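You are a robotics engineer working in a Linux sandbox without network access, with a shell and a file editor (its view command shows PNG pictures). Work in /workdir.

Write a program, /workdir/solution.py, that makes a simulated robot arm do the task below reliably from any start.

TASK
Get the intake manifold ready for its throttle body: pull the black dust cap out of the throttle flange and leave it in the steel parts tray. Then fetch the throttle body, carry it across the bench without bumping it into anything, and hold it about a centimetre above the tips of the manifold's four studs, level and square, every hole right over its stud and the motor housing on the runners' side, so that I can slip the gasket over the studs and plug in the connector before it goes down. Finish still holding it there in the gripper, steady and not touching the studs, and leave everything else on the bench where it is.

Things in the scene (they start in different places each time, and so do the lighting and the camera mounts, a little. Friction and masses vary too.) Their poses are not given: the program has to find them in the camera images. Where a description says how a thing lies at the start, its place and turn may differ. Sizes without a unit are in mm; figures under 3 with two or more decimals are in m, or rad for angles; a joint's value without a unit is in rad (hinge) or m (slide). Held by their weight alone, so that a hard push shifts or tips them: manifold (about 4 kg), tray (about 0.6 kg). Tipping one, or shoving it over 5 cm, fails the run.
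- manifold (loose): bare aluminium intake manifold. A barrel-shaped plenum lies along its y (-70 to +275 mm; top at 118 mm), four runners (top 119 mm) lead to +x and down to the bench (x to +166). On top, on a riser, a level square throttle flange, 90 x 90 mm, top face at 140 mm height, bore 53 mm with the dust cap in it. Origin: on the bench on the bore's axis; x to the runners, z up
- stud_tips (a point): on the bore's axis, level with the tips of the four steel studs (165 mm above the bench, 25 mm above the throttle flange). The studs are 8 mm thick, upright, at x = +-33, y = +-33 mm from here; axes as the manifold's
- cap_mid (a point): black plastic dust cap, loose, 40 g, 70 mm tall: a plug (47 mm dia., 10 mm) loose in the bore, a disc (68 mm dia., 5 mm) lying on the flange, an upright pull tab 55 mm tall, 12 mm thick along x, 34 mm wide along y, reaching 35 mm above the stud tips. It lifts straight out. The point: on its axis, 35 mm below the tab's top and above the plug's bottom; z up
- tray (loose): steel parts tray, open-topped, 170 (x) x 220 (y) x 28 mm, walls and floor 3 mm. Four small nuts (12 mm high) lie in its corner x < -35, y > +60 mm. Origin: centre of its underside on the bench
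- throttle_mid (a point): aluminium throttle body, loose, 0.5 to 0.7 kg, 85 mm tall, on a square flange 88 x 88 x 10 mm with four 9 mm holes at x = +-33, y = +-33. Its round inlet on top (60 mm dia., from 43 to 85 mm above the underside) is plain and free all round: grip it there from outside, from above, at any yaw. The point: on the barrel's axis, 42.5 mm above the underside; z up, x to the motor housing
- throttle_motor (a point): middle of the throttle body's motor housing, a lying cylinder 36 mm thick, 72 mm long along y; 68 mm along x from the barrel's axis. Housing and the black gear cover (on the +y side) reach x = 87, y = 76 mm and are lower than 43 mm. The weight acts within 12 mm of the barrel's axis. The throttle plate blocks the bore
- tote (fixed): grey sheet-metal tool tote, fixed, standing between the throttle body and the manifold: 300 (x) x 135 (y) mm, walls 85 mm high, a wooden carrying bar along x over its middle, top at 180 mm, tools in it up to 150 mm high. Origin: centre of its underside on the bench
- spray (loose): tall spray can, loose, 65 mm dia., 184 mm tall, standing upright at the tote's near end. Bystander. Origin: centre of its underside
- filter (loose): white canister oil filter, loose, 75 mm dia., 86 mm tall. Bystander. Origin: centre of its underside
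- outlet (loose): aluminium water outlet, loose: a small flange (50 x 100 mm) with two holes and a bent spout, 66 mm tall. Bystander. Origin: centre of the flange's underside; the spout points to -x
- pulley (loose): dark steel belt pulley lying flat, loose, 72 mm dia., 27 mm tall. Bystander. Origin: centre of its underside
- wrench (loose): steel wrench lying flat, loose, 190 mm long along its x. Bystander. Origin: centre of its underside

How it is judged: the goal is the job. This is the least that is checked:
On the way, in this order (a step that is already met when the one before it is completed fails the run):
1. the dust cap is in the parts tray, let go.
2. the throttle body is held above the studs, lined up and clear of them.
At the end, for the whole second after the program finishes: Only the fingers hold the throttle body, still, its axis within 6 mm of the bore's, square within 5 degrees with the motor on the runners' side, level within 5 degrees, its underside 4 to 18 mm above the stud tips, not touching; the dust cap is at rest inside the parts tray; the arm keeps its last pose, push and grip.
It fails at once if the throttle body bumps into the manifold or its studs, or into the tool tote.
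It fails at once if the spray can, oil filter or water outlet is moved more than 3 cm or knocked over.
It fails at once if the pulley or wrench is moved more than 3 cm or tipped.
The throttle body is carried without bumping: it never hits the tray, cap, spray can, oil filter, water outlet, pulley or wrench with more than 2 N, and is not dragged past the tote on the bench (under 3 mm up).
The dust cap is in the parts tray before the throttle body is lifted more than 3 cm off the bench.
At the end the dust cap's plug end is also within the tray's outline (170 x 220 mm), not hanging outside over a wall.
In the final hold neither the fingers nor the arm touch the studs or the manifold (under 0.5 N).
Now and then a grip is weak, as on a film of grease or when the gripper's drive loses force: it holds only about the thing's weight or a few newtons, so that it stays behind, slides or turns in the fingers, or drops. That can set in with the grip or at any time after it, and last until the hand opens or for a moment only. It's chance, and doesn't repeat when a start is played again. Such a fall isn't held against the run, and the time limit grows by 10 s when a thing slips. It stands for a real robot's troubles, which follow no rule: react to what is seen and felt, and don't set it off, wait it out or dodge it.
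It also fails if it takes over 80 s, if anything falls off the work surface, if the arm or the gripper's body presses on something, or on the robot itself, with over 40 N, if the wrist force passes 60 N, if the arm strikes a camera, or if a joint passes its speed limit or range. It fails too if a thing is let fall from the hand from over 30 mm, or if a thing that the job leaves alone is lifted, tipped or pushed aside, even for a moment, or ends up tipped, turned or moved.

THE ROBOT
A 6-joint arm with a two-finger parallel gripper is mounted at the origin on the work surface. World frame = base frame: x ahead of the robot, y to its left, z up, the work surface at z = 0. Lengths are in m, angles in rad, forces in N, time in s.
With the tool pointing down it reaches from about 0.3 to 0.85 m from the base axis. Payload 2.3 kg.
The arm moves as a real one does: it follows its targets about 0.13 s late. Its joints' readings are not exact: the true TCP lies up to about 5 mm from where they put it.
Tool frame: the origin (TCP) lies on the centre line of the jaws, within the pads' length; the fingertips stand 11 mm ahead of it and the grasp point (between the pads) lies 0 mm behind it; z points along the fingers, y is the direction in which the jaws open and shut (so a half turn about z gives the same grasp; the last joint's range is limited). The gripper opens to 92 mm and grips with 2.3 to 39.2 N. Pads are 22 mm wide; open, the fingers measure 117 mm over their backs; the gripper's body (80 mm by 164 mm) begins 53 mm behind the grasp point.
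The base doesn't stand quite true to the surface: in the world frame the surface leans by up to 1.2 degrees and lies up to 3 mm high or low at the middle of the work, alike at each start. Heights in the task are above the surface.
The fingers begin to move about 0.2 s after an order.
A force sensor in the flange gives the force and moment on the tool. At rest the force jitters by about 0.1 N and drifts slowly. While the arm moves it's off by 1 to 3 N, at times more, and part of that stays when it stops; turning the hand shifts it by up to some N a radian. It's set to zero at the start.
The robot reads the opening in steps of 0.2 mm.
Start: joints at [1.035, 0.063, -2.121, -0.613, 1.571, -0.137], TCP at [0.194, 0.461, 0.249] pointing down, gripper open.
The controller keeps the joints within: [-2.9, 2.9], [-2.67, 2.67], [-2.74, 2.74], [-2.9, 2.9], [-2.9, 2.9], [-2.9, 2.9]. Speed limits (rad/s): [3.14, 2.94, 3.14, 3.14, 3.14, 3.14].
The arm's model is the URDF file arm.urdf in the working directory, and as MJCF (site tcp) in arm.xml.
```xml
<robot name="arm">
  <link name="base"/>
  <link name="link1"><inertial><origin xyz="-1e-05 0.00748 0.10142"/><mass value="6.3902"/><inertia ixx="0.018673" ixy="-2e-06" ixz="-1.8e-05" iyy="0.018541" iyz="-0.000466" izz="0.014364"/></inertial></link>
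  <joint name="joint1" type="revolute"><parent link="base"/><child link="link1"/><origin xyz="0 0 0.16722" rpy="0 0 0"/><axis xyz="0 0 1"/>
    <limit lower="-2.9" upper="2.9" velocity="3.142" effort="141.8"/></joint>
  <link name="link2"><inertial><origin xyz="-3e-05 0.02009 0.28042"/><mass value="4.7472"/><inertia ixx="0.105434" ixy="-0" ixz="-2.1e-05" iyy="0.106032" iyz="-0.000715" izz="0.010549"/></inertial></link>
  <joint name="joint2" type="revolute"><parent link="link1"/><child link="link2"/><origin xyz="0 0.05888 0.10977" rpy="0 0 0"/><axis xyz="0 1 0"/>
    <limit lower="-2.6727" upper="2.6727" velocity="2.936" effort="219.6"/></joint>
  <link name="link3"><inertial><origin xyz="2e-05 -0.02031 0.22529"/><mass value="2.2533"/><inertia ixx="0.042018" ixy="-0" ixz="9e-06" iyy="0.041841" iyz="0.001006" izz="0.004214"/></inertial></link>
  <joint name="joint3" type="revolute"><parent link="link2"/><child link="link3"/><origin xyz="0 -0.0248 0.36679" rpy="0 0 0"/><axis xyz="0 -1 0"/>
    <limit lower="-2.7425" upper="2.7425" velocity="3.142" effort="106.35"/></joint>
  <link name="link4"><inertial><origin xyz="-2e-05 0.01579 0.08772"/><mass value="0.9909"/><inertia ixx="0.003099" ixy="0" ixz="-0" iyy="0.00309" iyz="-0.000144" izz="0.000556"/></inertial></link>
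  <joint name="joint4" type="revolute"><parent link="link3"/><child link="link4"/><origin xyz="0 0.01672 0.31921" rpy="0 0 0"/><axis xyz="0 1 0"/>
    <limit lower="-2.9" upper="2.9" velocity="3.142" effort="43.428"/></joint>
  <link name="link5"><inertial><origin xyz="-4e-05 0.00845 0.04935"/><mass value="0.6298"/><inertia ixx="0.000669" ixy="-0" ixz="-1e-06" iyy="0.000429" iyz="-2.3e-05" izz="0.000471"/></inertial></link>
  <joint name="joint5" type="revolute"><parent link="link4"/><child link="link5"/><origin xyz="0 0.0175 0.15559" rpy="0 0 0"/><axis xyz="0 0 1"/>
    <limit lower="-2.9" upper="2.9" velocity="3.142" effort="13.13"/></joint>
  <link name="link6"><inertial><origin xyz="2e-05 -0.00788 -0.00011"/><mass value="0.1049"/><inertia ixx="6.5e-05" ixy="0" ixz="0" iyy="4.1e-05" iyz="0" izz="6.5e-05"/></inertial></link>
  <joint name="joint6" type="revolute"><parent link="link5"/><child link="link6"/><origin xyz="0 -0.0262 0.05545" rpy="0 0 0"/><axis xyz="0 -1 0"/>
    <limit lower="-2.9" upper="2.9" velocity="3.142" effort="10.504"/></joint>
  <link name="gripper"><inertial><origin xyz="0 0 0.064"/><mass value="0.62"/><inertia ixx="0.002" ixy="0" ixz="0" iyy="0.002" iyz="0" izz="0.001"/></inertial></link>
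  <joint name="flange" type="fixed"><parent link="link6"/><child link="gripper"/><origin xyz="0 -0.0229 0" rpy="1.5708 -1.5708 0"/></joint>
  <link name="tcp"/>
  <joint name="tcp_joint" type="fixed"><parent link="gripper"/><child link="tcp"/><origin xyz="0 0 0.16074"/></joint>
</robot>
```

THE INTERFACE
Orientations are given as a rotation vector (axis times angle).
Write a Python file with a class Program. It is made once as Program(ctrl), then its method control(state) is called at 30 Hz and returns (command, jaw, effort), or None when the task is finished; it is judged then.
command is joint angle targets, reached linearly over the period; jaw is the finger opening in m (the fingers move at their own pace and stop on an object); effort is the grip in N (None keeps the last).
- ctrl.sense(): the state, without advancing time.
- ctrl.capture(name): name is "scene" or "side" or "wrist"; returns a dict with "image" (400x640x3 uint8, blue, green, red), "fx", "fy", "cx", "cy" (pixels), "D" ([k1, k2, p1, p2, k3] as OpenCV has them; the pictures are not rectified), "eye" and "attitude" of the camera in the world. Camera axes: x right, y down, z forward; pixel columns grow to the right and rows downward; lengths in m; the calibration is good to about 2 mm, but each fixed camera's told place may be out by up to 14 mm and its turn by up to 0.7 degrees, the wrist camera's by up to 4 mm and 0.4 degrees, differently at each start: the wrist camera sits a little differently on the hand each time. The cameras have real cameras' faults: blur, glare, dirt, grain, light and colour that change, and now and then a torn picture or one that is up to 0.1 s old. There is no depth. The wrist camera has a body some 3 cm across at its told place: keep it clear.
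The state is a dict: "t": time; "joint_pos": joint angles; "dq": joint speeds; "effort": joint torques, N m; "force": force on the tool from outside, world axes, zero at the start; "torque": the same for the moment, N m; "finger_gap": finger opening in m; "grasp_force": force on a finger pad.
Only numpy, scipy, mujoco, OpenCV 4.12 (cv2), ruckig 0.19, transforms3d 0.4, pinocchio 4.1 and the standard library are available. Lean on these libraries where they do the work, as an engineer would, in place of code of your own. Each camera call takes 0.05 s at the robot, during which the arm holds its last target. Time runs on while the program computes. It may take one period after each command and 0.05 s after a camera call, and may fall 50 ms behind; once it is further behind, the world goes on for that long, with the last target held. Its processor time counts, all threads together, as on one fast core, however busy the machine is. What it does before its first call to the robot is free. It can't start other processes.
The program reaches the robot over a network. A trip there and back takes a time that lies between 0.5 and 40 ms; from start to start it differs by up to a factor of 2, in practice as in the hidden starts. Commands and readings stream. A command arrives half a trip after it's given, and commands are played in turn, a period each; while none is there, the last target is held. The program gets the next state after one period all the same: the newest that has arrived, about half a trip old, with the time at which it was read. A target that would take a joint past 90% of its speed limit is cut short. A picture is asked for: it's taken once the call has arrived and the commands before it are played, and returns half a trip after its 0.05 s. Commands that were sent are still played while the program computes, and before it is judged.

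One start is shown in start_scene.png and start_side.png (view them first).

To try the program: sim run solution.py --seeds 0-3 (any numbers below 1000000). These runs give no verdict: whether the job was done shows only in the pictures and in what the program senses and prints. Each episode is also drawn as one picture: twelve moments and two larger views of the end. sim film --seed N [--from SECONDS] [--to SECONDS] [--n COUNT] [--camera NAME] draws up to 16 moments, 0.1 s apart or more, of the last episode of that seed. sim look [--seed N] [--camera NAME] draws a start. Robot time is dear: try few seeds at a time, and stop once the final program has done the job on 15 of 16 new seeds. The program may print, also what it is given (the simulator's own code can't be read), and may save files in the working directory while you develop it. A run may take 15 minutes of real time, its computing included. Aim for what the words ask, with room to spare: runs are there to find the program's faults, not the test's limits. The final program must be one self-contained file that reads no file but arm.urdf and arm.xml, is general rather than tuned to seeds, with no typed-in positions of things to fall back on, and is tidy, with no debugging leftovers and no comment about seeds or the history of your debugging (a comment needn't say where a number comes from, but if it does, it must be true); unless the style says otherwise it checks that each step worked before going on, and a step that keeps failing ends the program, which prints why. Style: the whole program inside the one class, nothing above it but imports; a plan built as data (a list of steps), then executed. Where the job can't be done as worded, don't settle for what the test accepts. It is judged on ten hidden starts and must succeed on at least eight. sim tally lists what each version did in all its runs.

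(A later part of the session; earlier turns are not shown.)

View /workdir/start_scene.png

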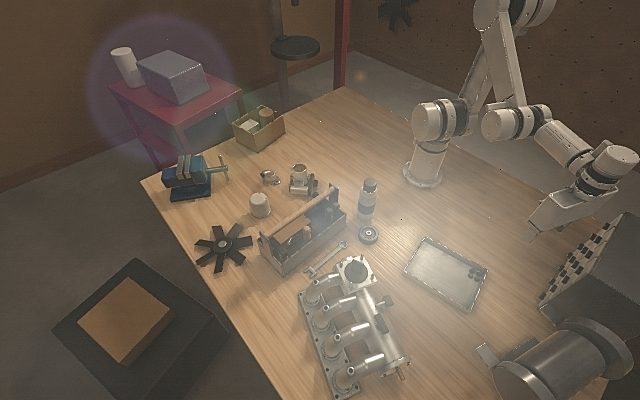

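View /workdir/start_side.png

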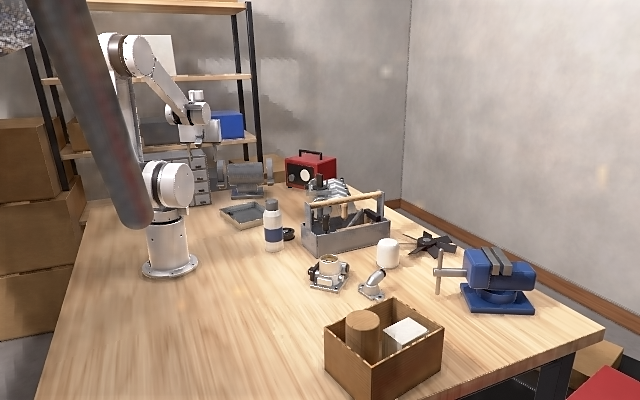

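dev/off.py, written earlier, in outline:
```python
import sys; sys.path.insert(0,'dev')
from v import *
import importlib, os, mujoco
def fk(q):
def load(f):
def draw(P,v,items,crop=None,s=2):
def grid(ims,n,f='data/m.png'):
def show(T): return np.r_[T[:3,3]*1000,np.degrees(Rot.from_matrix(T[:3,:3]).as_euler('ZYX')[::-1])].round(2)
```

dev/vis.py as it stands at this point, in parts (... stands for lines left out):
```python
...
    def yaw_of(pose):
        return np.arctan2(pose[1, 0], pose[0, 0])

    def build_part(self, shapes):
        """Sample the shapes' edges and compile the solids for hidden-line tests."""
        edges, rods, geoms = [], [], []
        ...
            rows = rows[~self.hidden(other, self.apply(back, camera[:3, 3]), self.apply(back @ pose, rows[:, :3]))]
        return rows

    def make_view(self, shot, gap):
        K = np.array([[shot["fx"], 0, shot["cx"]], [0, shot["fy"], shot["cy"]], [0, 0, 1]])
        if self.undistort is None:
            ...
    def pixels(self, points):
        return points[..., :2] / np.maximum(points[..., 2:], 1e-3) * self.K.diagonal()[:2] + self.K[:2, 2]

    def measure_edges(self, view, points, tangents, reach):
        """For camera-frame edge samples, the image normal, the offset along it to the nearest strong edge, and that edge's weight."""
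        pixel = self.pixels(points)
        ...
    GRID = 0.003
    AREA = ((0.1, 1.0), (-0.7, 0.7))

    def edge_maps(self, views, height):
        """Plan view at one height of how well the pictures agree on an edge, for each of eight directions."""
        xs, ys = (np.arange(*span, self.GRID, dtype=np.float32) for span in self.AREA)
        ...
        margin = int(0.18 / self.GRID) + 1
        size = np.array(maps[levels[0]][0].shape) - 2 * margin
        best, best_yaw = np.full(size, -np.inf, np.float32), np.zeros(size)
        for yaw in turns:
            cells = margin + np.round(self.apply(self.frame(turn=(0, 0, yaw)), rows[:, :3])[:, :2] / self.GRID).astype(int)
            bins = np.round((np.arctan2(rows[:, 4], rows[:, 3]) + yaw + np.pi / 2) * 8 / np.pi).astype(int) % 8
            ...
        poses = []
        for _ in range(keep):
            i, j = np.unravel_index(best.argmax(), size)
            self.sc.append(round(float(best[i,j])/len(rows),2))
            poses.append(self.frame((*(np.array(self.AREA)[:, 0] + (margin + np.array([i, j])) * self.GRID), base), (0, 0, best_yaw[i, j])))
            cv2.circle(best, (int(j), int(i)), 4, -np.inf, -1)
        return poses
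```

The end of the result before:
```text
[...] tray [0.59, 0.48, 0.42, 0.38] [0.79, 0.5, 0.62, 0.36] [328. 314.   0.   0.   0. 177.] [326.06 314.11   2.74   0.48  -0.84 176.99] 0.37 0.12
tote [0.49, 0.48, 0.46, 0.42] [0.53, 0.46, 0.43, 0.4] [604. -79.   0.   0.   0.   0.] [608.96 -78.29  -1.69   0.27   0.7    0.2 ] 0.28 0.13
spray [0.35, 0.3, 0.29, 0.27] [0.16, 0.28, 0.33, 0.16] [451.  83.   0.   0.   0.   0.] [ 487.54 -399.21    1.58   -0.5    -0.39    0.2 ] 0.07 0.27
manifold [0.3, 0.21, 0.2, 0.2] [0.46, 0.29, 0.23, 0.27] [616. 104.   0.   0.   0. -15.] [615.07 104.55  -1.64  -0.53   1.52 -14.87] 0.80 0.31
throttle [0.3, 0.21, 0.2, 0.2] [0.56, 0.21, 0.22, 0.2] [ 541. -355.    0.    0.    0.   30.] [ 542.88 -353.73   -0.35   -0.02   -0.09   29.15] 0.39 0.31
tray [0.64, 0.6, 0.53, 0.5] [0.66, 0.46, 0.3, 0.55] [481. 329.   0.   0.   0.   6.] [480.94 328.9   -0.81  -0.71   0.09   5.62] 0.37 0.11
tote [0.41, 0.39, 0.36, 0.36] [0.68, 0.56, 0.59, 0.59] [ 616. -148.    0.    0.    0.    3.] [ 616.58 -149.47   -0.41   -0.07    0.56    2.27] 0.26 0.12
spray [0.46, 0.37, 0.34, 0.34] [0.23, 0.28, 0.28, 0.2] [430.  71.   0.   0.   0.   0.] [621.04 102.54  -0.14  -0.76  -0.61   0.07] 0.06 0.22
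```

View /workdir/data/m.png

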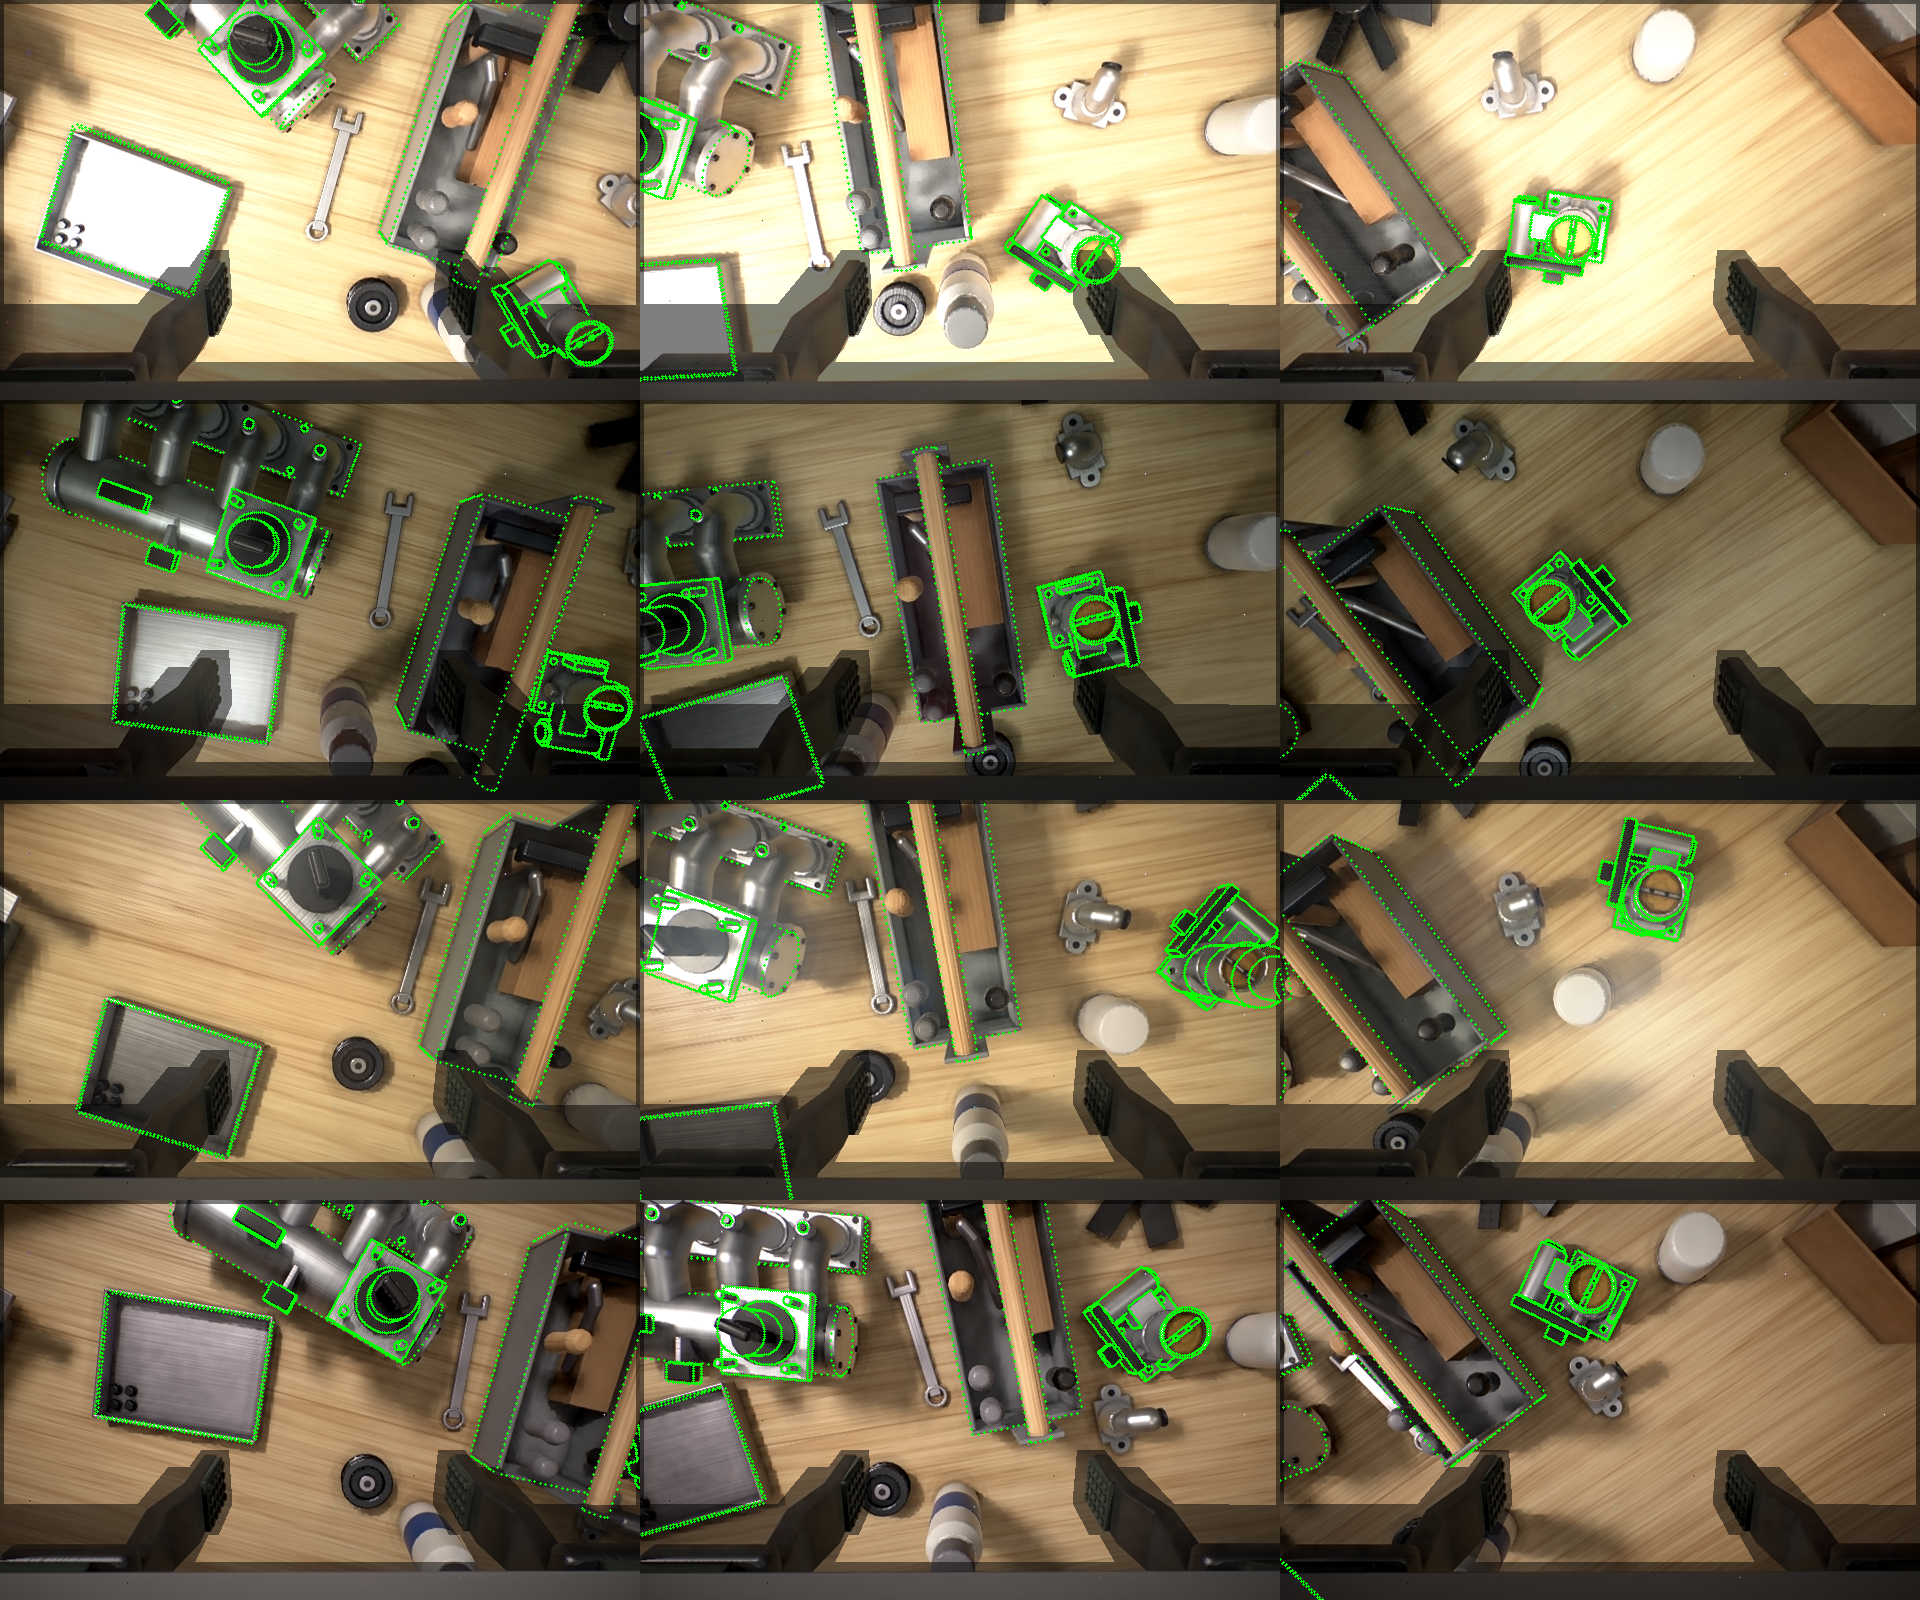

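```bash
cd /workdir; cat > solution.py <<'E'
import cv2
import mujoco
import numpy as np
import ruckig
from scipy.spatial.transform import Rotation


class Program:
    """Uncap the intake manifold, then hold the throttle body over its studs.

    Parts are found by matching edge models to wrist-camera pictures. Poses are 4x4 matrices, lengths in m
    unless marked mm. The steps are generators that yield once a control period and raise Fault when their
    check fails.
    """

    class Fault(Exception):
        """A step did not work."""

    PERIOD = 1 / 30
    ATTEMPTS = 3

    # Edge models in mm: (box, tube or a cylinder's axis; centre; size; role). A "mark" only shows edges,
    # a "screen" only hides them, a "solid" does both. Origins are on the underside.
    CORNERS = [(33, 33), (33, -33), (-33, 33), (-33, -33)]
    RUNNERS = (-25, 55, 135, 215)
    SHAPES = {
        "manifold": [
            ("box", (0, 0, 134), (90, 90, 12), "solid"),
            *[("z", (x, y, 152.5), (8, 25), "solid") for x, y in CORNERS],
            *[("z", (115.5, y, 119), (10.2, 0), "mark") for y in RUNNERS],
            *[("z", (x, y, 13), (8, 0), "mark") for x in (103, 160) for y in (15, 95)],
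            ("box", (131.5, 95, 6), (71, 313, 12), "solid"),
            ("box", (-50, 100, 117.5), (20.7, 29, 13), "solid"),
            ("box", (0, 150.5, 133.3), (17.6, 49.6, 9), "solid"),
            ("y", (0, 95, 76), (82, 310), "solid"),
            *[("x", (70, y, 97), (40, 80), "screen") for y in RUNNERS],
            *[("z", (124, y, 60), (46, 96), "screen") for y in RUNNERS],
        ],
        "cap": [
            ("z", (0, 0, 5), (47, 10), "solid"),
            ("z", (0, 0, 12.5), (68, 5), "solid"),
            ("box", (0, 0, 42.5), (12, 34, 55), "solid"),
        ],
        "throttle": [
            ("box", (0, 0, 5), (88, 88, 10), "solid"),
            *[("z", (x, y, 10), (9.3, 0), "mark") for x, y in CORNERS],
            ("z", (0, 0, 85), (58.5, 0), "mark"),
            ("z", (0, 0, 85), (52, 0), "mark"),
            ("tube", (0, 0, 47), (59, 75), "screen"),
            ("z", (0, 0, 26), (64, 32), "screen"),
            ("y", (0, 0, 74), (6, 50), "solid"),
            *[("z", (0, y, 78), (6, 0), "mark") for y in (-9, 9)],
            ("y", (68, 6.7, 22.5), (36, 72), "solid"),
            ("y", (68, -31.9, 24), (25.5, 4.8), "solid"),
            ("box", (33.6, 50.7, 24.8), (104.2, 14, 29.1), "solid"),
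            ("box", (19.5, 67.5, 24), (24.5, 17.5, 12), "solid"),
            ("box", (42, 0, 24), (32, 36.3, 28), "solid"),
            ("box", (-37.2, 0, 24), (9.4, 42.2, 26), "solid"),
        ],
        "tray": [("box", (0, 0, 28), (170, 220, 0), "mark"), ("box", (0, 0, 28), (164, 214, 0), "mark")],
        "tote": [("box", (0, 0, 42.5), (300, 135, 85), "solid"), ("x", (0, 0, 169), (22, 300), "solid")],
    }
    SHAPES["capped manifold"] = SHAPES["manifold"] + [("z", (0, 0, 142.5), (68, 5), "solid")]

    # Boxes in the tool frame, mm: one finger (y counted from its pad), and the gripper's body and camera.
    FINGER = [((-11, 11), (0, 8), (-11, 11)), ((-11, 11), (4, 16), (-35, -5)), ((-12, 12), (12, 70), (-53, -44))]
    HAND = [((-40, 40), (-82, 82), (-160, -53)), ((40, 100), (-25, 20), (-160, -122))]
    BODY_ROW = 366  # the gripper's body fills the wrist picture below this row

    GRID = 0.003
    AREA = ((0.1, 1.0), (-0.7, 0.7))

    STUD_TIPS = 0.165
    HOVER = 0.0105
    CAP_SEAT = 0.130  # height of the plug's bottom in the bore
    TRAY_FLOOR = 0.003
    TRAVEL = 0.31  # TCP height at which a held part clears everything on the bench
    # Per part: TCP height above its underside, width gripped, opening to approach with, grip force.
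    GRIPS = {"cap": (0.056, 0.012, 0.040, 20.0), "throttle": (0.061, 0.060, 0.078, 39.0)}
    # Speed and acceleration limits, linear then angular.
    PACES = {"free": (0.5, 1.2, 2.0, 5.0), "near": (0.15, 0.5, 1.0, 3.0), "loaded": (0.3, 0.5, 1.2, 2.0),
             "fine": (0.05, 0.2, 0.3, 1.0), "creep": (0.012, 0.2, 0.1, 1.0)}

    def __init__(self, ctrl):
        self.ctrl = ctrl
        self.model = mujoco.MjModel.from_xml_path("arm.xml")
        self.data = mujoco.MjData(self.model)
        self.parts = {name: self.build_part(shapes) for name, shapes in self.SHAPES.items()}
        self.state = self.joints = self.target = None
        self.jaw, self.effort = 0.092, 20.0
        self.hand_eye = self.K = self.undistort = None
        self.mount = np.eye(4)  # the wrist camera's true pose relative to its told pose
        self.poses = {}
        self.held = self.in_hand = self.held_match = None
        # (step, action, recovery after a fault, step to resume at)
        self.plan = [
            ("survey the bench", self.survey, None, "survey the bench"),
            ("measure the manifold", self.measure_manifold, None, "survey the bench"),
            ("grip the cap", self.grip_cap, self.recover_cap, "grip the cap"),
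            ("pull the cap", self.pull_cap, self.recover_cap, "grip the cap"),
            ("leave the cap in the tray", self.leave_cap, self.recover_cap, "grip the cap"),
            ("measure the throttle body", self.measure_throttle, self.search_throttle, "measure the throttle body"),
            ("grip the throttle body", self.grip_throttle, self.put_throttle_back, "measure the throttle body"),
            ("lift the throttle body", self.lift_throttle, self.put_throttle_back, "measure the throttle body"),
            ("carry it to the manifold", self.carry_throttle, self.put_throttle_back, "measure the throttle body"),
            ("hold it over the studs", self.hold_over_studs, self.put_throttle_back, "measure the throttle body"),
        ]
        self.routine = self.execute()

    # ---------------------------------------------------------------- running the plan

    def control(self, state):
        self.state = state
        if self.joints is None:
            self.joints = np.array(state["joint_pos"])
            self.target = self.coordinates(self.forward(self.joints))
        try:
            next(self.routine)
        except StopIteration:
            return None
        return self.joints.copy(), self.jaw, self.effort

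    def execute(self):
        names = [step[0] for step in self.plan]
        faults = dict.fromkeys(names, 0)
        index = 0
        while index < len(self.plan):
            name, action, recovery, resume = self.plan[index]
            try:
                yield from action()
                index += 1
                continue
            except self.Fault as fault:
                print(f"{self.state['t']:.1f} s, {name}: {fault}")
            faults[name] += 1
            try:
                if recovery:
                    yield from recovery()
                self.require(faults[name] < self.ATTEMPTS, f"failed {self.ATTEMPTS} times")
            except self.Fault as fault:
                print(f"Stopped, could not {name}: {fault}")
                return
            index = names.index(resume)
        print(f"Done at {self.state['t']:.1f} s")

    def require(self, condition, reason):
        if not condition:
            raise self.Fault(reason)

    # ---------------------------------------------------------------- steps

    def survey(self):
        """Sweep the reachable bench with the wrist camera and find everything that matters."""
        views = yield from self.sweep((42, 17, -11, -38))
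        self.poses["manifold"] = self.find("capped manifold", views, np.arange(0, 360, 3))
        self.poses["throttle"] = self.find("throttle", views, np.arange(0, 360, 6))
        self.poses["tray"] = self.find("tray", views, np.arange(0, 180, 3))
        self.poses["tote"] = self.find("tote", views, np.arange(0, 180, 3))
        self.poses["spray"] = self.find_spray([view["shot"] for view in views] + [self.ctrl.capture("scene"), self.ctrl.capture("side")])

    def measure_manifold(self):
        """Turning the hand about its own axis gives stereo and also calibrates the camera's mount."""
        manifold = self.poses["manifold"]
        views = yield from self.look_around(self.apply(manifold, (0, 0, 0.25)))
        seat = self.frame((0, 0, self.CAP_SEAT))
        manifold, _ = self.fit("capped manifold", manifold, views, (0.01, 0.01, 0.01, 0.02, 0.02, 0.1))
        cap, _ = self.fit_cap(manifold @ seat, views)
        self.mount = np.eye(4)
        manifold, match = self.fit("manifold", manifold, views, (0.01, 0.01, 0.01, 0.02, 0.02, 0.1),
                                   others=[("cap", cap)], calibrate=True, reaches=(5, 4, 3, 2.5, 2, 2, 1.5, 1.5))
        self.require(match > 0.4, f"the manifold matches its model poorly ({match:.2f})")
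        self.poses["manifold"] = manifold
        self.poses["cap"], match = self.fit_cap(manifold @ seat, views)
        self.require(match > 0.25, f"the cap matches its model poorly ({match:.2f})")

    def grip_cap(self):
        cap = self.poses["cap"]
        grasps = [cap @ self.grasp("cap", turn) for turn in (np.pi / 2, -np.pi / 2)]
        yield from self.grip("cap", min(grasps, key=lambda hand: abs(self.wrist_angle(hand))))

    def pull_cap(self):
        yield from self.move(self.raised(self.hand(), 0.075), "near", guard=15)
        yield from self.check_held()

    def leave_cap(self):
        tray = self.poses["tray"]
        spot = self.on_bench(tray[:3, 3]) @ self.frame((0, 0, self.TRAY_FLOOR))
        hands = [spot @ self.frame(turn=(0, 0, turn)) @ np.linalg.inv(self.in_hand) for turn in np.radians(np.arange(0, 360, 15))]
        hand = max(hands, key=lambda hand: min(self.clearance(hand), 0.06) - 0.015 * abs(self.wrist_angle(hand)))
        yield from self.move(self.at_height(hand, max(self.target[2], 0.26)), "loaded")
        yield from self.move(self.raised(hand, 0.03), "loaded", guard=12)
        cap = hand @ self.in_hand
        yield from self.check_held()
        yield from self.set_down(cap, touch=2.0)
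        yield from self.move(self.raised(self.hand(), 0.09), "free")
        view = yield from self.look()
        self.poses["cap"], match = self.fit("cap", cap, [view], (0.01, 0.01, 0.003, 0.02, 0.02, 0.2))
        self.require(match > 0.25 and self.in_tray(self.poses["cap"]), "the cap is not seen in the tray")

    def recover_cap(self):
        yield from self.release()
        yield from self.move(self.at_height(self.hand(), 0.26), "near")
        views = yield from self.look_around(self.apply(self.poses["manifold"], (0, 0, 0.25)))
        self.poses["cap"], match = self.fit_cap(self.poses["manifold"] @ self.frame((0, 0, self.CAP_SEAT)), views)
        self.require(match > 0.25, "the cap is lost")

    def measure_throttle(self):
        throttle = self.poses["throttle"]
        views = yield from self.look_around(self.apply(throttle, (0, 0, 0.225)))
        start = self.search("throttle", views, np.arange(0, 360, 6), base=self.on_bench(throttle[:3, 3])[2, 3])
        self.poses["throttle"], match = self.fit_best("throttle", start, views, (0.01, 0.01, 0.01, 0.02, 0.02, 0.1))
        self.require(match > 0.45, f"the throttle body matches its model poorly ({match:.2f})")

    def search_throttle(self):
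        views = yield from self.sweep((-38, -11, 17))
        self.poses["throttle"] = self.find("throttle", views, np.arange(0, 360, 6))

    def grip_throttle(self):
        """Grip at the yaw with room for the hand and a wrist angle in range at both ends of the carry."""
        throttle = self.poses["throttle"]
        upright = self.on_bench(throttle[:3, 3], self.yaw_of(throttle))
        upright[:3, 3] = self.apply(throttle, (0, 0, 0.04)) - 0.04 * upright[:3, 2]

        def merit(turn):
            grasp = self.grasp("throttle", turn)
            wrist = max(abs(self.wrist_angle(pose @ grasp)) for pose in (upright, self.poses["manifold"]))
            # Jaws that close along the flange's diagonal through the motor and gear cover carry the least twist.
            twist = abs(np.cos(turn - np.pi / 4))
            return min(self.clearance(upright @ grasp), 0.04) - 0.01 * twist - 0.003 * wrist - max(0, wrist - 2.4)

        hand = upright @ self.grasp("throttle", max(np.radians(np.arange(0, 360, 15)), key=merit))
        self.require(self.clearance(hand) > 0, "there is no room for the hand")
        yield from self.grip("throttle", hand)

    def lift_throttle(self):
        yield from self.move(self.raised(self.hand(), 0.015), "fine")
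        yield from self.check_held()
        yield from self.move(self.at_height(self.hand(), self.TRAVEL), "loaded")
        yield from self.check_held()

    def carry_throttle(self):
        hand = self.poses["manifold"] @ self.frame((0, 0, self.STUD_TIPS)) @ np.linalg.inv(self.in_hand)
        yield from self.move(self.at_height(hand, self.TRAVEL), "loaded")
        yield from self.check_held()

    def hold_over_studs(self):
        """Come down in stages, lining up on pictures that show the throttle body and the manifold together."""
        for gap, pace in ((0.03, "near"), (self.HOVER, "fine"), (self.HOVER, "fine"), (self.HOVER, "fine"), (self.HOVER, "fine")):
            seat = self.frame((0, 0, self.STUD_TIPS + gap))
            reading = self.forward(self.state["joint_pos"])
            yield from self.move(self.poses["manifold"] @ seat @ np.linalg.inv(reading @ self.in_hand) @ self.hand(), pace, guard=8)
            view = yield from self.check_held()
            throttle = view["hand"] @ self.in_hand
            manifold, match = self.fit("manifold", self.poses["manifold"], [view], (0.001, 0.001, 0.0003, 0.001, 0.001, 0.005),
                                       others=[("throttle", throttle)], reaches=(4, 3, 2, 2, 1.5, 1.5))
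            if match > 0.4:
                self.poses["manifold"] = manifold
            shift, turn = self.difference(self.poses["manifold"] @ seat, throttle)
            if gap == self.HOVER and shift < 0.0006 and turn < 0.008:
                return
        self.require(shift < 0.002 and turn < 0.03, "the throttle body does not settle over the studs")

    def put_throttle_back(self):
        """Stand the throttle body where it was, so that it can be gripped afresh."""
        if self.held:
            home = self.poses["throttle"]
            hand = home @ np.linalg.inv(self.in_hand)
            if np.linalg.norm(hand[:2, 3] - self.target[:2]) > 0.03:
                yield from self.move(self.at_height(self.hand(), self.TRAVEL), "loaded")
                yield from self.move(self.at_height(hand, self.TRAVEL), "loaded")
            yield from self.set_down(home, touch=4.0)
        else:
            yield from self.release()
        yield from self.move(self.at_height(self.hand(), max(self.target[2], 0.225)), "near")

    # ---------------------------------------------------------------- handling

    def grasp(self, name, turn):
        """The hand's pose in a part's frame."""
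        return self.frame((0, 0, self.GRIPS[name][0]), (0, 0, turn)) @ self.frame(turn=(np.pi, 0, 0))

    def grip(self, name, hand):
        _, width, self.jaw, self.effort = self.GRIPS[name]
        yield from self.move(self.at_height(hand, max(hand[2, 3] + 0.05, 0.225)), "free")
        yield from self.move(self.raised(hand, 0.035), "free")
        yield from self.move(hand, "near", guard=10)
        yield from self.settle()
        self.jaw = 0.0
        yield from self.wait_for_fingers()
        self.require(abs(self.state["finger_gap"] - width) < 0.003, f"the fingers closed to {self.state['finger_gap'] * 1000:.1f} mm")
        view = yield from self.look()
        pose, self.held_match = self.fit(name, self.poses[name], [view], (0.003, 0.003, 0.001, 0.01, 0.01, 0.05))
        self.held, self.in_hand = name, np.linalg.inv(view["hand"]) @ pose

    def check_held(self):
        """See that the part has not moved in the fingers; returns the view."""
        view = yield from self.look()
        before = view["hand"] @ self.in_hand
        pose, match = self.fit(self.held, before, [view], (0.003, 0.003, 0.003, 0.03, 0.03, 0.05))
        self.in_hand = np.linalg.inv(view["hand"]) @ pose
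        shift, turn = self.difference(before, pose)
        self.require(match > 0.6 * self.held_match and shift < 0.004 and turn < 0.06,
                     f"the {self.held} slipped {shift * 1000:.1f} mm, {np.degrees(turn):.1f} deg, match {match:.2f}")
        return view

    def set_down(self, pose, touch):
        hand = pose @ np.linalg.inv(self.in_hand)
        yield from self.move(self.raised(hand, 0.005), "near", guard=12)
        yield from self.settle()
        yield from self.move(self.raised(hand, -0.003), "creep", touch=touch)
        yield from self.release()

    def release(self):
        self.jaw = self.GRIPS[self.held][2] if self.held else 0.078
        self.held = None
        yield from self.wait_for_fingers()

    def wait_for_fingers(self):
        gaps = []
        while len(gaps) < 14 or (np.ptp(gaps[-4:]) > 3e-4 and len(gaps) < 75):
            gaps.append(self.state["finger_gap"])
            yield

    def in_tray(self, cap):
        x, y, z = self.apply(np.linalg.inv(self.poses["tray"]), cap[:3, 3])
        return abs(x) < 0.060 and abs(y) < 0.085 and z < 0.05

    def clearance(self, hand):
        """Least distance from the hand to the tall things, each taken as a column standing on the bench."""
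        along, around = np.linspace(-0.15, 0.15, 31), np.linspace(0, 2 * np.pi, 24)
        tote = [(x, y, z) for x in along for y, z in ((-0.0675, 0.15), (0.0675, 0.15), (-0.025, 0.19), (0.025, 0.19))]
        tote += [(x, y, 0.15) for x in (-0.15, 0.15) for y in along * 0.45]
        spray = [(0.0325 * np.cos(a), 0.0325 * np.sin(a), 0.184) for a in around]
        tops = np.vstack([self.apply(self.poses["tote"], tote), self.apply(self.poses["spray"], spray),
                          self.apply(self.poses["manifold"], self.parts["manifold"]["edges"][:, :3])])
        tops = self.apply(np.linalg.inv(hand), tops)
        least = np.inf
        for box in np.array(self.HAND) / 1000:
            outside = np.maximum(np.maximum(box[:, 0] - tops, tops - box[:, 1]), 0)
            outside[:, 2] = np.maximum(tops[:, 2] - box[2, 1], 0)
            least = min(least, np.linalg.norm(outside, axis=1).min())
        return least

    # ---------------------------------------------------------------- geometry

    @staticmethod
    def frame(position=(0, 0, 0), turn=(0, 0, 0)):
        pose = np.eye(4)
        pose[:3, :3] = Rotation.from_rotvec(turn).as_matrix()
        pose[:3, 3] = position
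        return pose

    @staticmethod
    def apply(pose, points):
        return np.asarray(points) @ pose[:3, :3].T + pose[:3, 3]

    @staticmethod
    def yaw_of(pose):
        return np.arctan2(pose[1, 0], pose[0, 0])

    @staticmethod
    def difference(a, b):
        """Distance and angle between two poses."""
        return np.linalg.norm(a[:3, 3] - b[:3, 3]), Rotation.from_matrix(a[:3, :3].T @ b[:3, :3]).magnitude()

    def on_bench(self, point, yaw=0.0):
        """A pose under a point, on the plane that the manifold stands on."""
        manifold = self.poses["manifold"]
        normal = manifold[:3, 2]
        pose = manifold @ self.frame(turn=(0, 0, yaw - self.yaw_of(manifold)))
        pose[:3, 3] = point - normal * ((point - manifold[:3, 3]) @ normal)
        return pose

    def raised(self, pose, distance):
        return self.frame(distance * self.poses["manifold"][:3, 2]) @ pose

    def at_height(self, pose, height):
        return self.raised(pose, height - pose[2, 3])

    def pointing_down(self, position, yaw, pitch=0.0):
        return self.frame(position, (0, 0, yaw)) @ self.frame(turn=(np.pi, 0, 0)) @ self.frame(turn=(0, pitch, 0))

    # ---------------------------------------------------------------- motion

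    def forward(self, joints):
        self.data.qpos[:] = joints
        mujoco.mj_kinematics(self.model, self.data)
        pose = np.eye(4)
        pose[:3, :3], pose[:3, 3] = self.data.site("tcp").xmat.reshape(3, 3), self.data.site("tcp").xpos
        return pose

    def inverse(self, pose):
        joints, jacobian = self.joints.copy(), np.zeros((6, 6))
        for _ in range(20):
            now = self.forward(joints)
            error = np.r_[pose[:3, 3] - now[:3, 3], Rotation.from_matrix(pose[:3, :3] @ now[:3, :3].T).as_rotvec()]
            if np.abs(error).max() < 1e-5:
                break
            mujoco.mj_comPos(self.model, self.data)
            mujoco.mj_jacSite(self.model, self.data, jacobian[:3], jacobian[3:], self.model.site("tcp").id)
            joints += np.linalg.solve(jacobian.T @ jacobian + 1e-6 * np.eye(6), jacobian.T @ error)
        self.require(np.abs(error).max() < 1e-4 and np.all(np.abs(joints) < self.model.jnt_range[:, 1] - 0.02), "out of reach")
        return joints

    @staticmethod
    def base_angle(position):
        """Joint 1 for a downward hand at this position; the wrist sits 68 mm to the left of the arm's plane."""
        return np.arctan2(position[1], position[0]) - np.arcsin(0.068 / np.hypot(position[0], position[1]))

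    def wrist_angle(self, hand):
        return (self.base_angle(hand[:3, 3]) - self.yaw_of(hand) + np.pi) % (2 * np.pi) - np.pi

    def coordinates(self, hand):
        """Position, yaw (on the turn that the wrist can reach), pitch and roll away from pointing down."""
        _, pitch, roll = Rotation.from_matrix(hand[:3, :3] * (1, -1, -1)).as_euler("ZYX")
        return np.r_[hand[:3, 3], self.base_angle(hand[:3, 3]) - self.wrist_angle(hand), pitch, roll]

    def hand(self):
        """The commanded pose of the hand."""
        pose = np.eye(4)
        pose[:3, :3], pose[:3, 3] = Rotation.from_euler("ZYX", self.target[3:]).as_matrix() * (1, -1, -1), self.target[:3]
        return pose

    def move(self, hand, pace, guard=None, touch=None):
        """Move in a straight line. A change of force over `guard` is a fault; a push from below of `touch` ends the move."""
        speed, acceleration, spin, spin_up = self.PACES[pace]
        order, result = ruckig.InputParameter(6), ruckig.OutputParameter(6)
        order.current_position, order.target_position = self.target, self.coordinates(hand)
        order.max_velocity = [speed] * 3 + [spin] * 3
        order.max_acceleration = [acceleration] * 3 + [spin_up] * 3
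        order.max_jerk = [8 * limit for limit in order.max_acceleration]
        order.synchronization = ruckig.Synchronization.Phase
        generator, status = ruckig.Ruckig(6, self.PERIOD), ruckig.Result.Working
        resting, fault = np.array(self.state["force"]), None
        while status == ruckig.Result.Working:
            status = generator.update(order, result)
            result.pass_to_input(order)
            self.target = np.array(result.new_position)
            self.joints = self.inverse(self.hand())
            yield
            push = self.state["force"] - resting
            blocked = guard and np.linalg.norm(push) > guard
            if blocked or (touch and push[2] > touch):
                self.target = self.coordinates(self.forward(self.state["joint_pos"]))
                self.joints = self.inverse(self.hand())
                self.require(not blocked, f"met a force of {np.linalg.norm(push):.0f} N")
                return
            if self.held and self.state["finger_gap"] < self.GRIPS[self.held][1] - 0.006:
                fault, self.held = f"the {self.held} fell out of the fingers", None
                order.control_interface = ruckig.ControlInterface.Velocity
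                status = ruckig.Result.Working
        self.require(not fault, fault)

    def settle(self):
        for tick in range(30):
            if tick >= 10 and np.abs(self.state["dq"]).max() < 0.01:
                return
            yield

    # ---------------------------------------------------------------- looking

    def look(self):
        yield from self.settle()
        shot = self.ctrl.capture("wrist")
        if self.hand_eye is None:
            self.set_up_camera(shot, self.ctrl.sense()["joint_pos"])
        view = self.make_view(shot, self.state["finger_gap"])
        yield
        return view

    def sweep(self, bearings):
        views = []
        self.jaw = 0.092
        if self.target[2] < 0.3:
            yield from self.move(self.frame((0, 0, 0.3 - self.target[2])) @ self.hand(), "free")
        for bearing in np.radians(bearings):
            yield from self.move(self.pointing_down((0.54 * np.cos(bearing), 0.54 * np.sin(bearing), 0.41), bearing, 0.15), "free")
            views.append((yield from self.look()))
        return views

    def look_around(self, position):
        """Three views with the hand turning on the spot."""
        self.jaw = 0.092
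        yaws = self.base_angle(position) + np.array([-1.4, 0, 1.4])
        if self.joints[5] < 0:
            yaws = yaws[::-1]
        if np.linalg.norm(position[:2] - self.target[:2]) > 0.05:
            height = max(self.target[2], 0.27)
            yield from self.move(self.at_height(self.hand(), height), "free")
            yield from self.move(self.pointing_down((*position[:2], 0.27), yaws[0]), "free")
        views = []
        for yaw in yaws:
            yield from self.move(self.pointing_down(position, yaw), "free")
            views.append((yield from self.look()))
        return views

    def set_up_camera(self, shot, joints):
        self.hand_eye = np.linalg.inv(self.forward(joints)) @ self.frame(shot["eye"], shot["attitude"])
        self.K = self.intrinsics(shot)
        self.undistort = cv2.initUndistortRectifyMap(self.K, shot["D"], None, self.K, shot["image"].shape[1::-1], cv2.CV_32FC1)

    @staticmethod
    def intrinsics(shot):
        return np.array([[shot["fx"], 0, shot["cx"]], [0, shot["fy"], shot["cy"]], [0, 0, 1]])

    def pixels(self, points):
        return points[..., :2] / np.maximum(points[..., 2:], 1e-3) * self.K.diagonal()[:2] + self.K[:2, 2]

    def make_view(self, shot, gap):
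        """A rectified wrist picture in log tones, with a mask of what the gripper leaves clear."""
        image = cv2.remap(shot["image"], *self.undistort, cv2.INTER_CUBIC, borderMode=cv2.BORDER_REPLICATE)
        tone = np.log(cv2.GaussianBlur(image.astype(np.float32), (0, 0), 0.7) + 25)
        clear = np.ones(image.shape[:2], np.uint8)
        clear[self.BODY_ROW:] = 0
        for side in (-1, 1):
            for xs, ys, zs in self.FINGER:
                corners = np.array([(x, side * (y + gap * 500), z) for x in xs for y in ys for z in zs]) / 1000
                shadow = self.pixels(self.apply(np.linalg.inv(self.hand_eye @ self.mount), corners))
                cv2.fillConvexPoly(clear, cv2.convexHull(shadow.astype(np.int32)), 0)
        told = self.frame(shot["eye"], shot["attitude"])
        return {"shot": shot, "tone": tone, "grey": cv2.GaussianBlur(tone.mean(axis=2), (0, 0), 0.8),
                "clear": cv2.erode(clear, np.ones((9, 9), np.uint8), borderValue=0),
                "told": told, "hand": told @ np.linalg.inv(self.hand_eye)}

    # ---------------------------------------------------------------- edge models

@@MODELS@@

    # ---------------------------------------------------------------- fitting a model to pictures

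@@FIT@@

    def fit_best(self, name, starts, views, spread, **options):
        return max((self.fit(name, start, views, spread, **options) for start in starts), key=lambda found: found[1])

    def fit_cap(self, seat, views):
        """The cap's pose near an upright seat, whichever way its tab is turned."""
        starts = [seat @ self.frame(turn=(0, 0, yaw)) for yaw in np.radians(np.arange(0, 180, 15))]
        return self.fit_best("cap", starts, views, (0.003, 0.003, 0.0003, 0.002, 0.002, 0.2), reaches=(5, 4, 3, 2, 1.5))

    # ---------------------------------------------------------------- searching the bench

    def find(self, name, views, turns):
        pose, match = self.fit_best(name, self.search(name, views, turns), views, (0.01, 0.01, 0.005, 0.01, 0.01, 0.1),
                                    reaches=(5, 4, 3, 2, 1.5, 1.5))
        self.require(match > 0.3, f"the {name} was not found")
        return pose

    def find_spray(self, shots):
        """The spray can: where the pictures agree on its blue label, around the tote's near end."""
        end = min(self.apply(self.poses["tote"], [(-0.2, 0, 0), (0.2, 0, 0)]), key=np.linalg.norm)
        span = np.arange(-0.2, 0.2, 0.005)
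        grid = np.stack(np.meshgrid(end[0] + span, end[1] + span, [0.075]), axis=-1)[:, :, 0]
        votes = 0
        for shot in shots:
            tone = np.log(shot["image"].astype(np.float32) + 15)
            blue = np.clip((tone[..., 0] - tone[..., 1:].max(axis=2)) / 0.2, 0, 1)
            points = self.apply(np.linalg.inv(self.frame(shot["eye"], shot["attitude"])), grid)
            at = points @ self.intrinsics(shot).T
            votes = votes + cv2.remap(blue, (at[..., :2] / at[..., 2:]).astype(np.float32), None, cv2.INTER_LINEAR)
        votes = cv2.GaussianBlur(votes, (0, 0), 4)
        return self.frame((*grid.reshape(-1, 3)[votes.argmax(), :2], 0))

@@SEARCH@@
E
python - <<'E'
s=open('solution.py').read(); v=open('dev/vis.py').read()
def cut(a,b): return v[v.index(a):(v.index(b) if b else None)].rstrip()
s=s.replace('@@MODELS@@',cut('    def build_part','    def make_view'))
s=s.replace('@@FIT@@',cut('    def measure_edges','    GRID ='))
se=cut('    def edge_maps',None).replace('            self.sc.append(round(float(best[i,j])/len(rows),2))\n','').replace('for yaw in turns:','for yaw in np.radians(turns):')
s=s.replace('@@SEARCH@@',se)
open('solution.py','w').write(s)
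E
cat > dev/logtail.py <<'E'


import pickle, time
Base = Program
class Program(Base):
    def __init__(s, ctrl):
        s.log = []; s.trace = []; s.events = []
        super().__init__(ctrl)
    def sh(s, T): return np.r_[T[:3,3]*1000, np.degrees(Rotation.from_matrix(T[:3,:3]).as_euler('ZYX')[::-1])].round(1).tolist()
    def make_view(s, shot, gap):
        v = super().make_view(shot, gap); v['i'] = len(s.log)
        s.log.append(dict(shot, name='wrist', st=dict(s.state), mount=s.mount)); return v
    def find_spray(s, shots):
        s.fixed = shots[-2:]
        r = super().find_spray(shots); s.events.append((s.state['t'], 'spray', r, 0, [], s.mount)); return r
    depth = 0
    def fit_best(s, name, starts, views, *a, **k):
        s.depth += 1; r = super().fit_best(name, starts, views, *a, **k); s.depth -= 1
        s.events.append((s.state['t'], name, r[0], r[1], [v['i'] for v in views], s.mount)); return r
    def fit(s, name, pose, views, *a, **k):
        r = super().fit(name, pose, views, *a, **k)
        if not s.depth: s.events.append((s.state['t'], name, r[0], r[1], [v['i'] for v in views], s.mount))
        return r
    def control(s, st):
        s.trace.append(np.r_[st['t'], st['joint_pos'], st['force'], st['torque'], st['finger_gap'], st['grasp_force'], s.jaw])
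        try: r = super().control(st)
        except Exception:
            import traceback; print(traceback.format_exc()); r = None
        if r is None:
            key = '%.0f' % (1e5*s.ctrl.capture('scene')['eye'][0]); print('log', key)
            pickle.dump(dict(log=s.log, trace=np.array(s.trace), events=s.events, fixed=getattr(s,'fixed',None), poses=s.poses), open('/workdir/data/run_%s.pkl' % key, 'wb'))
        return r
E
cat > dev/go.sh <<'E'
cd /workdir; cat solution.py dev/logtail.py $2 > dev/logged.py; sim run dev/logged.py --seeds $1
E
cat > dev/ev.py <<'E'
import os; os.environ['MOD']='solution'
import sys; sys.path.insert(0,'.')
from off import *
def loadrun(k):
    R=pickle.load(open(f'data/run_{k}.pkl','rb')); P=Program(None); P.set_up_camera(R['log'][0],R['log'][0]['st']['joint_pos']); V=[]
    for c in R['log']:
        P.mount=c['mount']; v=P.make_view(c,c['st']['finger_gap']); v['image']=cv2.remap(c['image'],*P.undistort,2); V.append(v)
    return R,P,V
if __name__=='__main__':
  for k in sys.argv[1:]:
    R,P,V=loadrun(k); per={}
    print(k,'mount',mshow(R['events'][-1][5]))
    for t,n,T,m,vi,mt in R['events']:
        ex=''
        if len(vi)==1 and V[vi[0]]['shot']['st']['grasp_force']>1 and n!='manifold': ex='inhand %s'%show(P.frame(turn=(np.pi,0,0))@np.linalg.inv(V[vi[0]]['hand'])@T)
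        print('%5.1f %-16s %.2f'%(t,n,m),vi,show(T),ex)
        for i in vi: per.setdefault(i,{})[n.replace('capped ','')]=(T,mt)
    ims=[]
    for i,v in enumerate(V):
        it=per.get(i,{})
        if it: P.mount=list(it.values())[-1][1]
        im=draw(P,v,[(n,x[0]) for n,x in it.items()],s=2) ; im=cv2.resize(im,(640,400),interpolation=cv2.INTER_AREA); cv2.putText(im,'%d t=%.1f'%(i,v['shot']['st']['t']),(10,390),0,.7,(0,255,255),2); ims.append(im)
    grid(ims,4,f'data/ev_{k}.png')
E
bash dev/go.sh 0-1
```

```text
seed 0: ran (48.66 s, 2.56 s of it while the program computed)
  peaks (forces smoothed over 0.04 s; joint_speed as a share of its limit): {'wrist_N': 7.48, 'joint_speed': 0.64}
  printed:
    Done at 47.3 s
    log 91771
seed 1: ran (48.2 s, 2.17 s of it while the program computed)
  peaks (forces smoothed over 0.04 s; joint_speed as a share of its limit): {'wrist_N': 6.78, 'joint_speed': 0.64}
  printed:
    Done at 46.8 s
    log 92360
seed 0 drawn, picture: /workdir/pics/film_12_0.png
seed 1 drawn, picture: /workdir/pics/film_12_1.png
2 run
```

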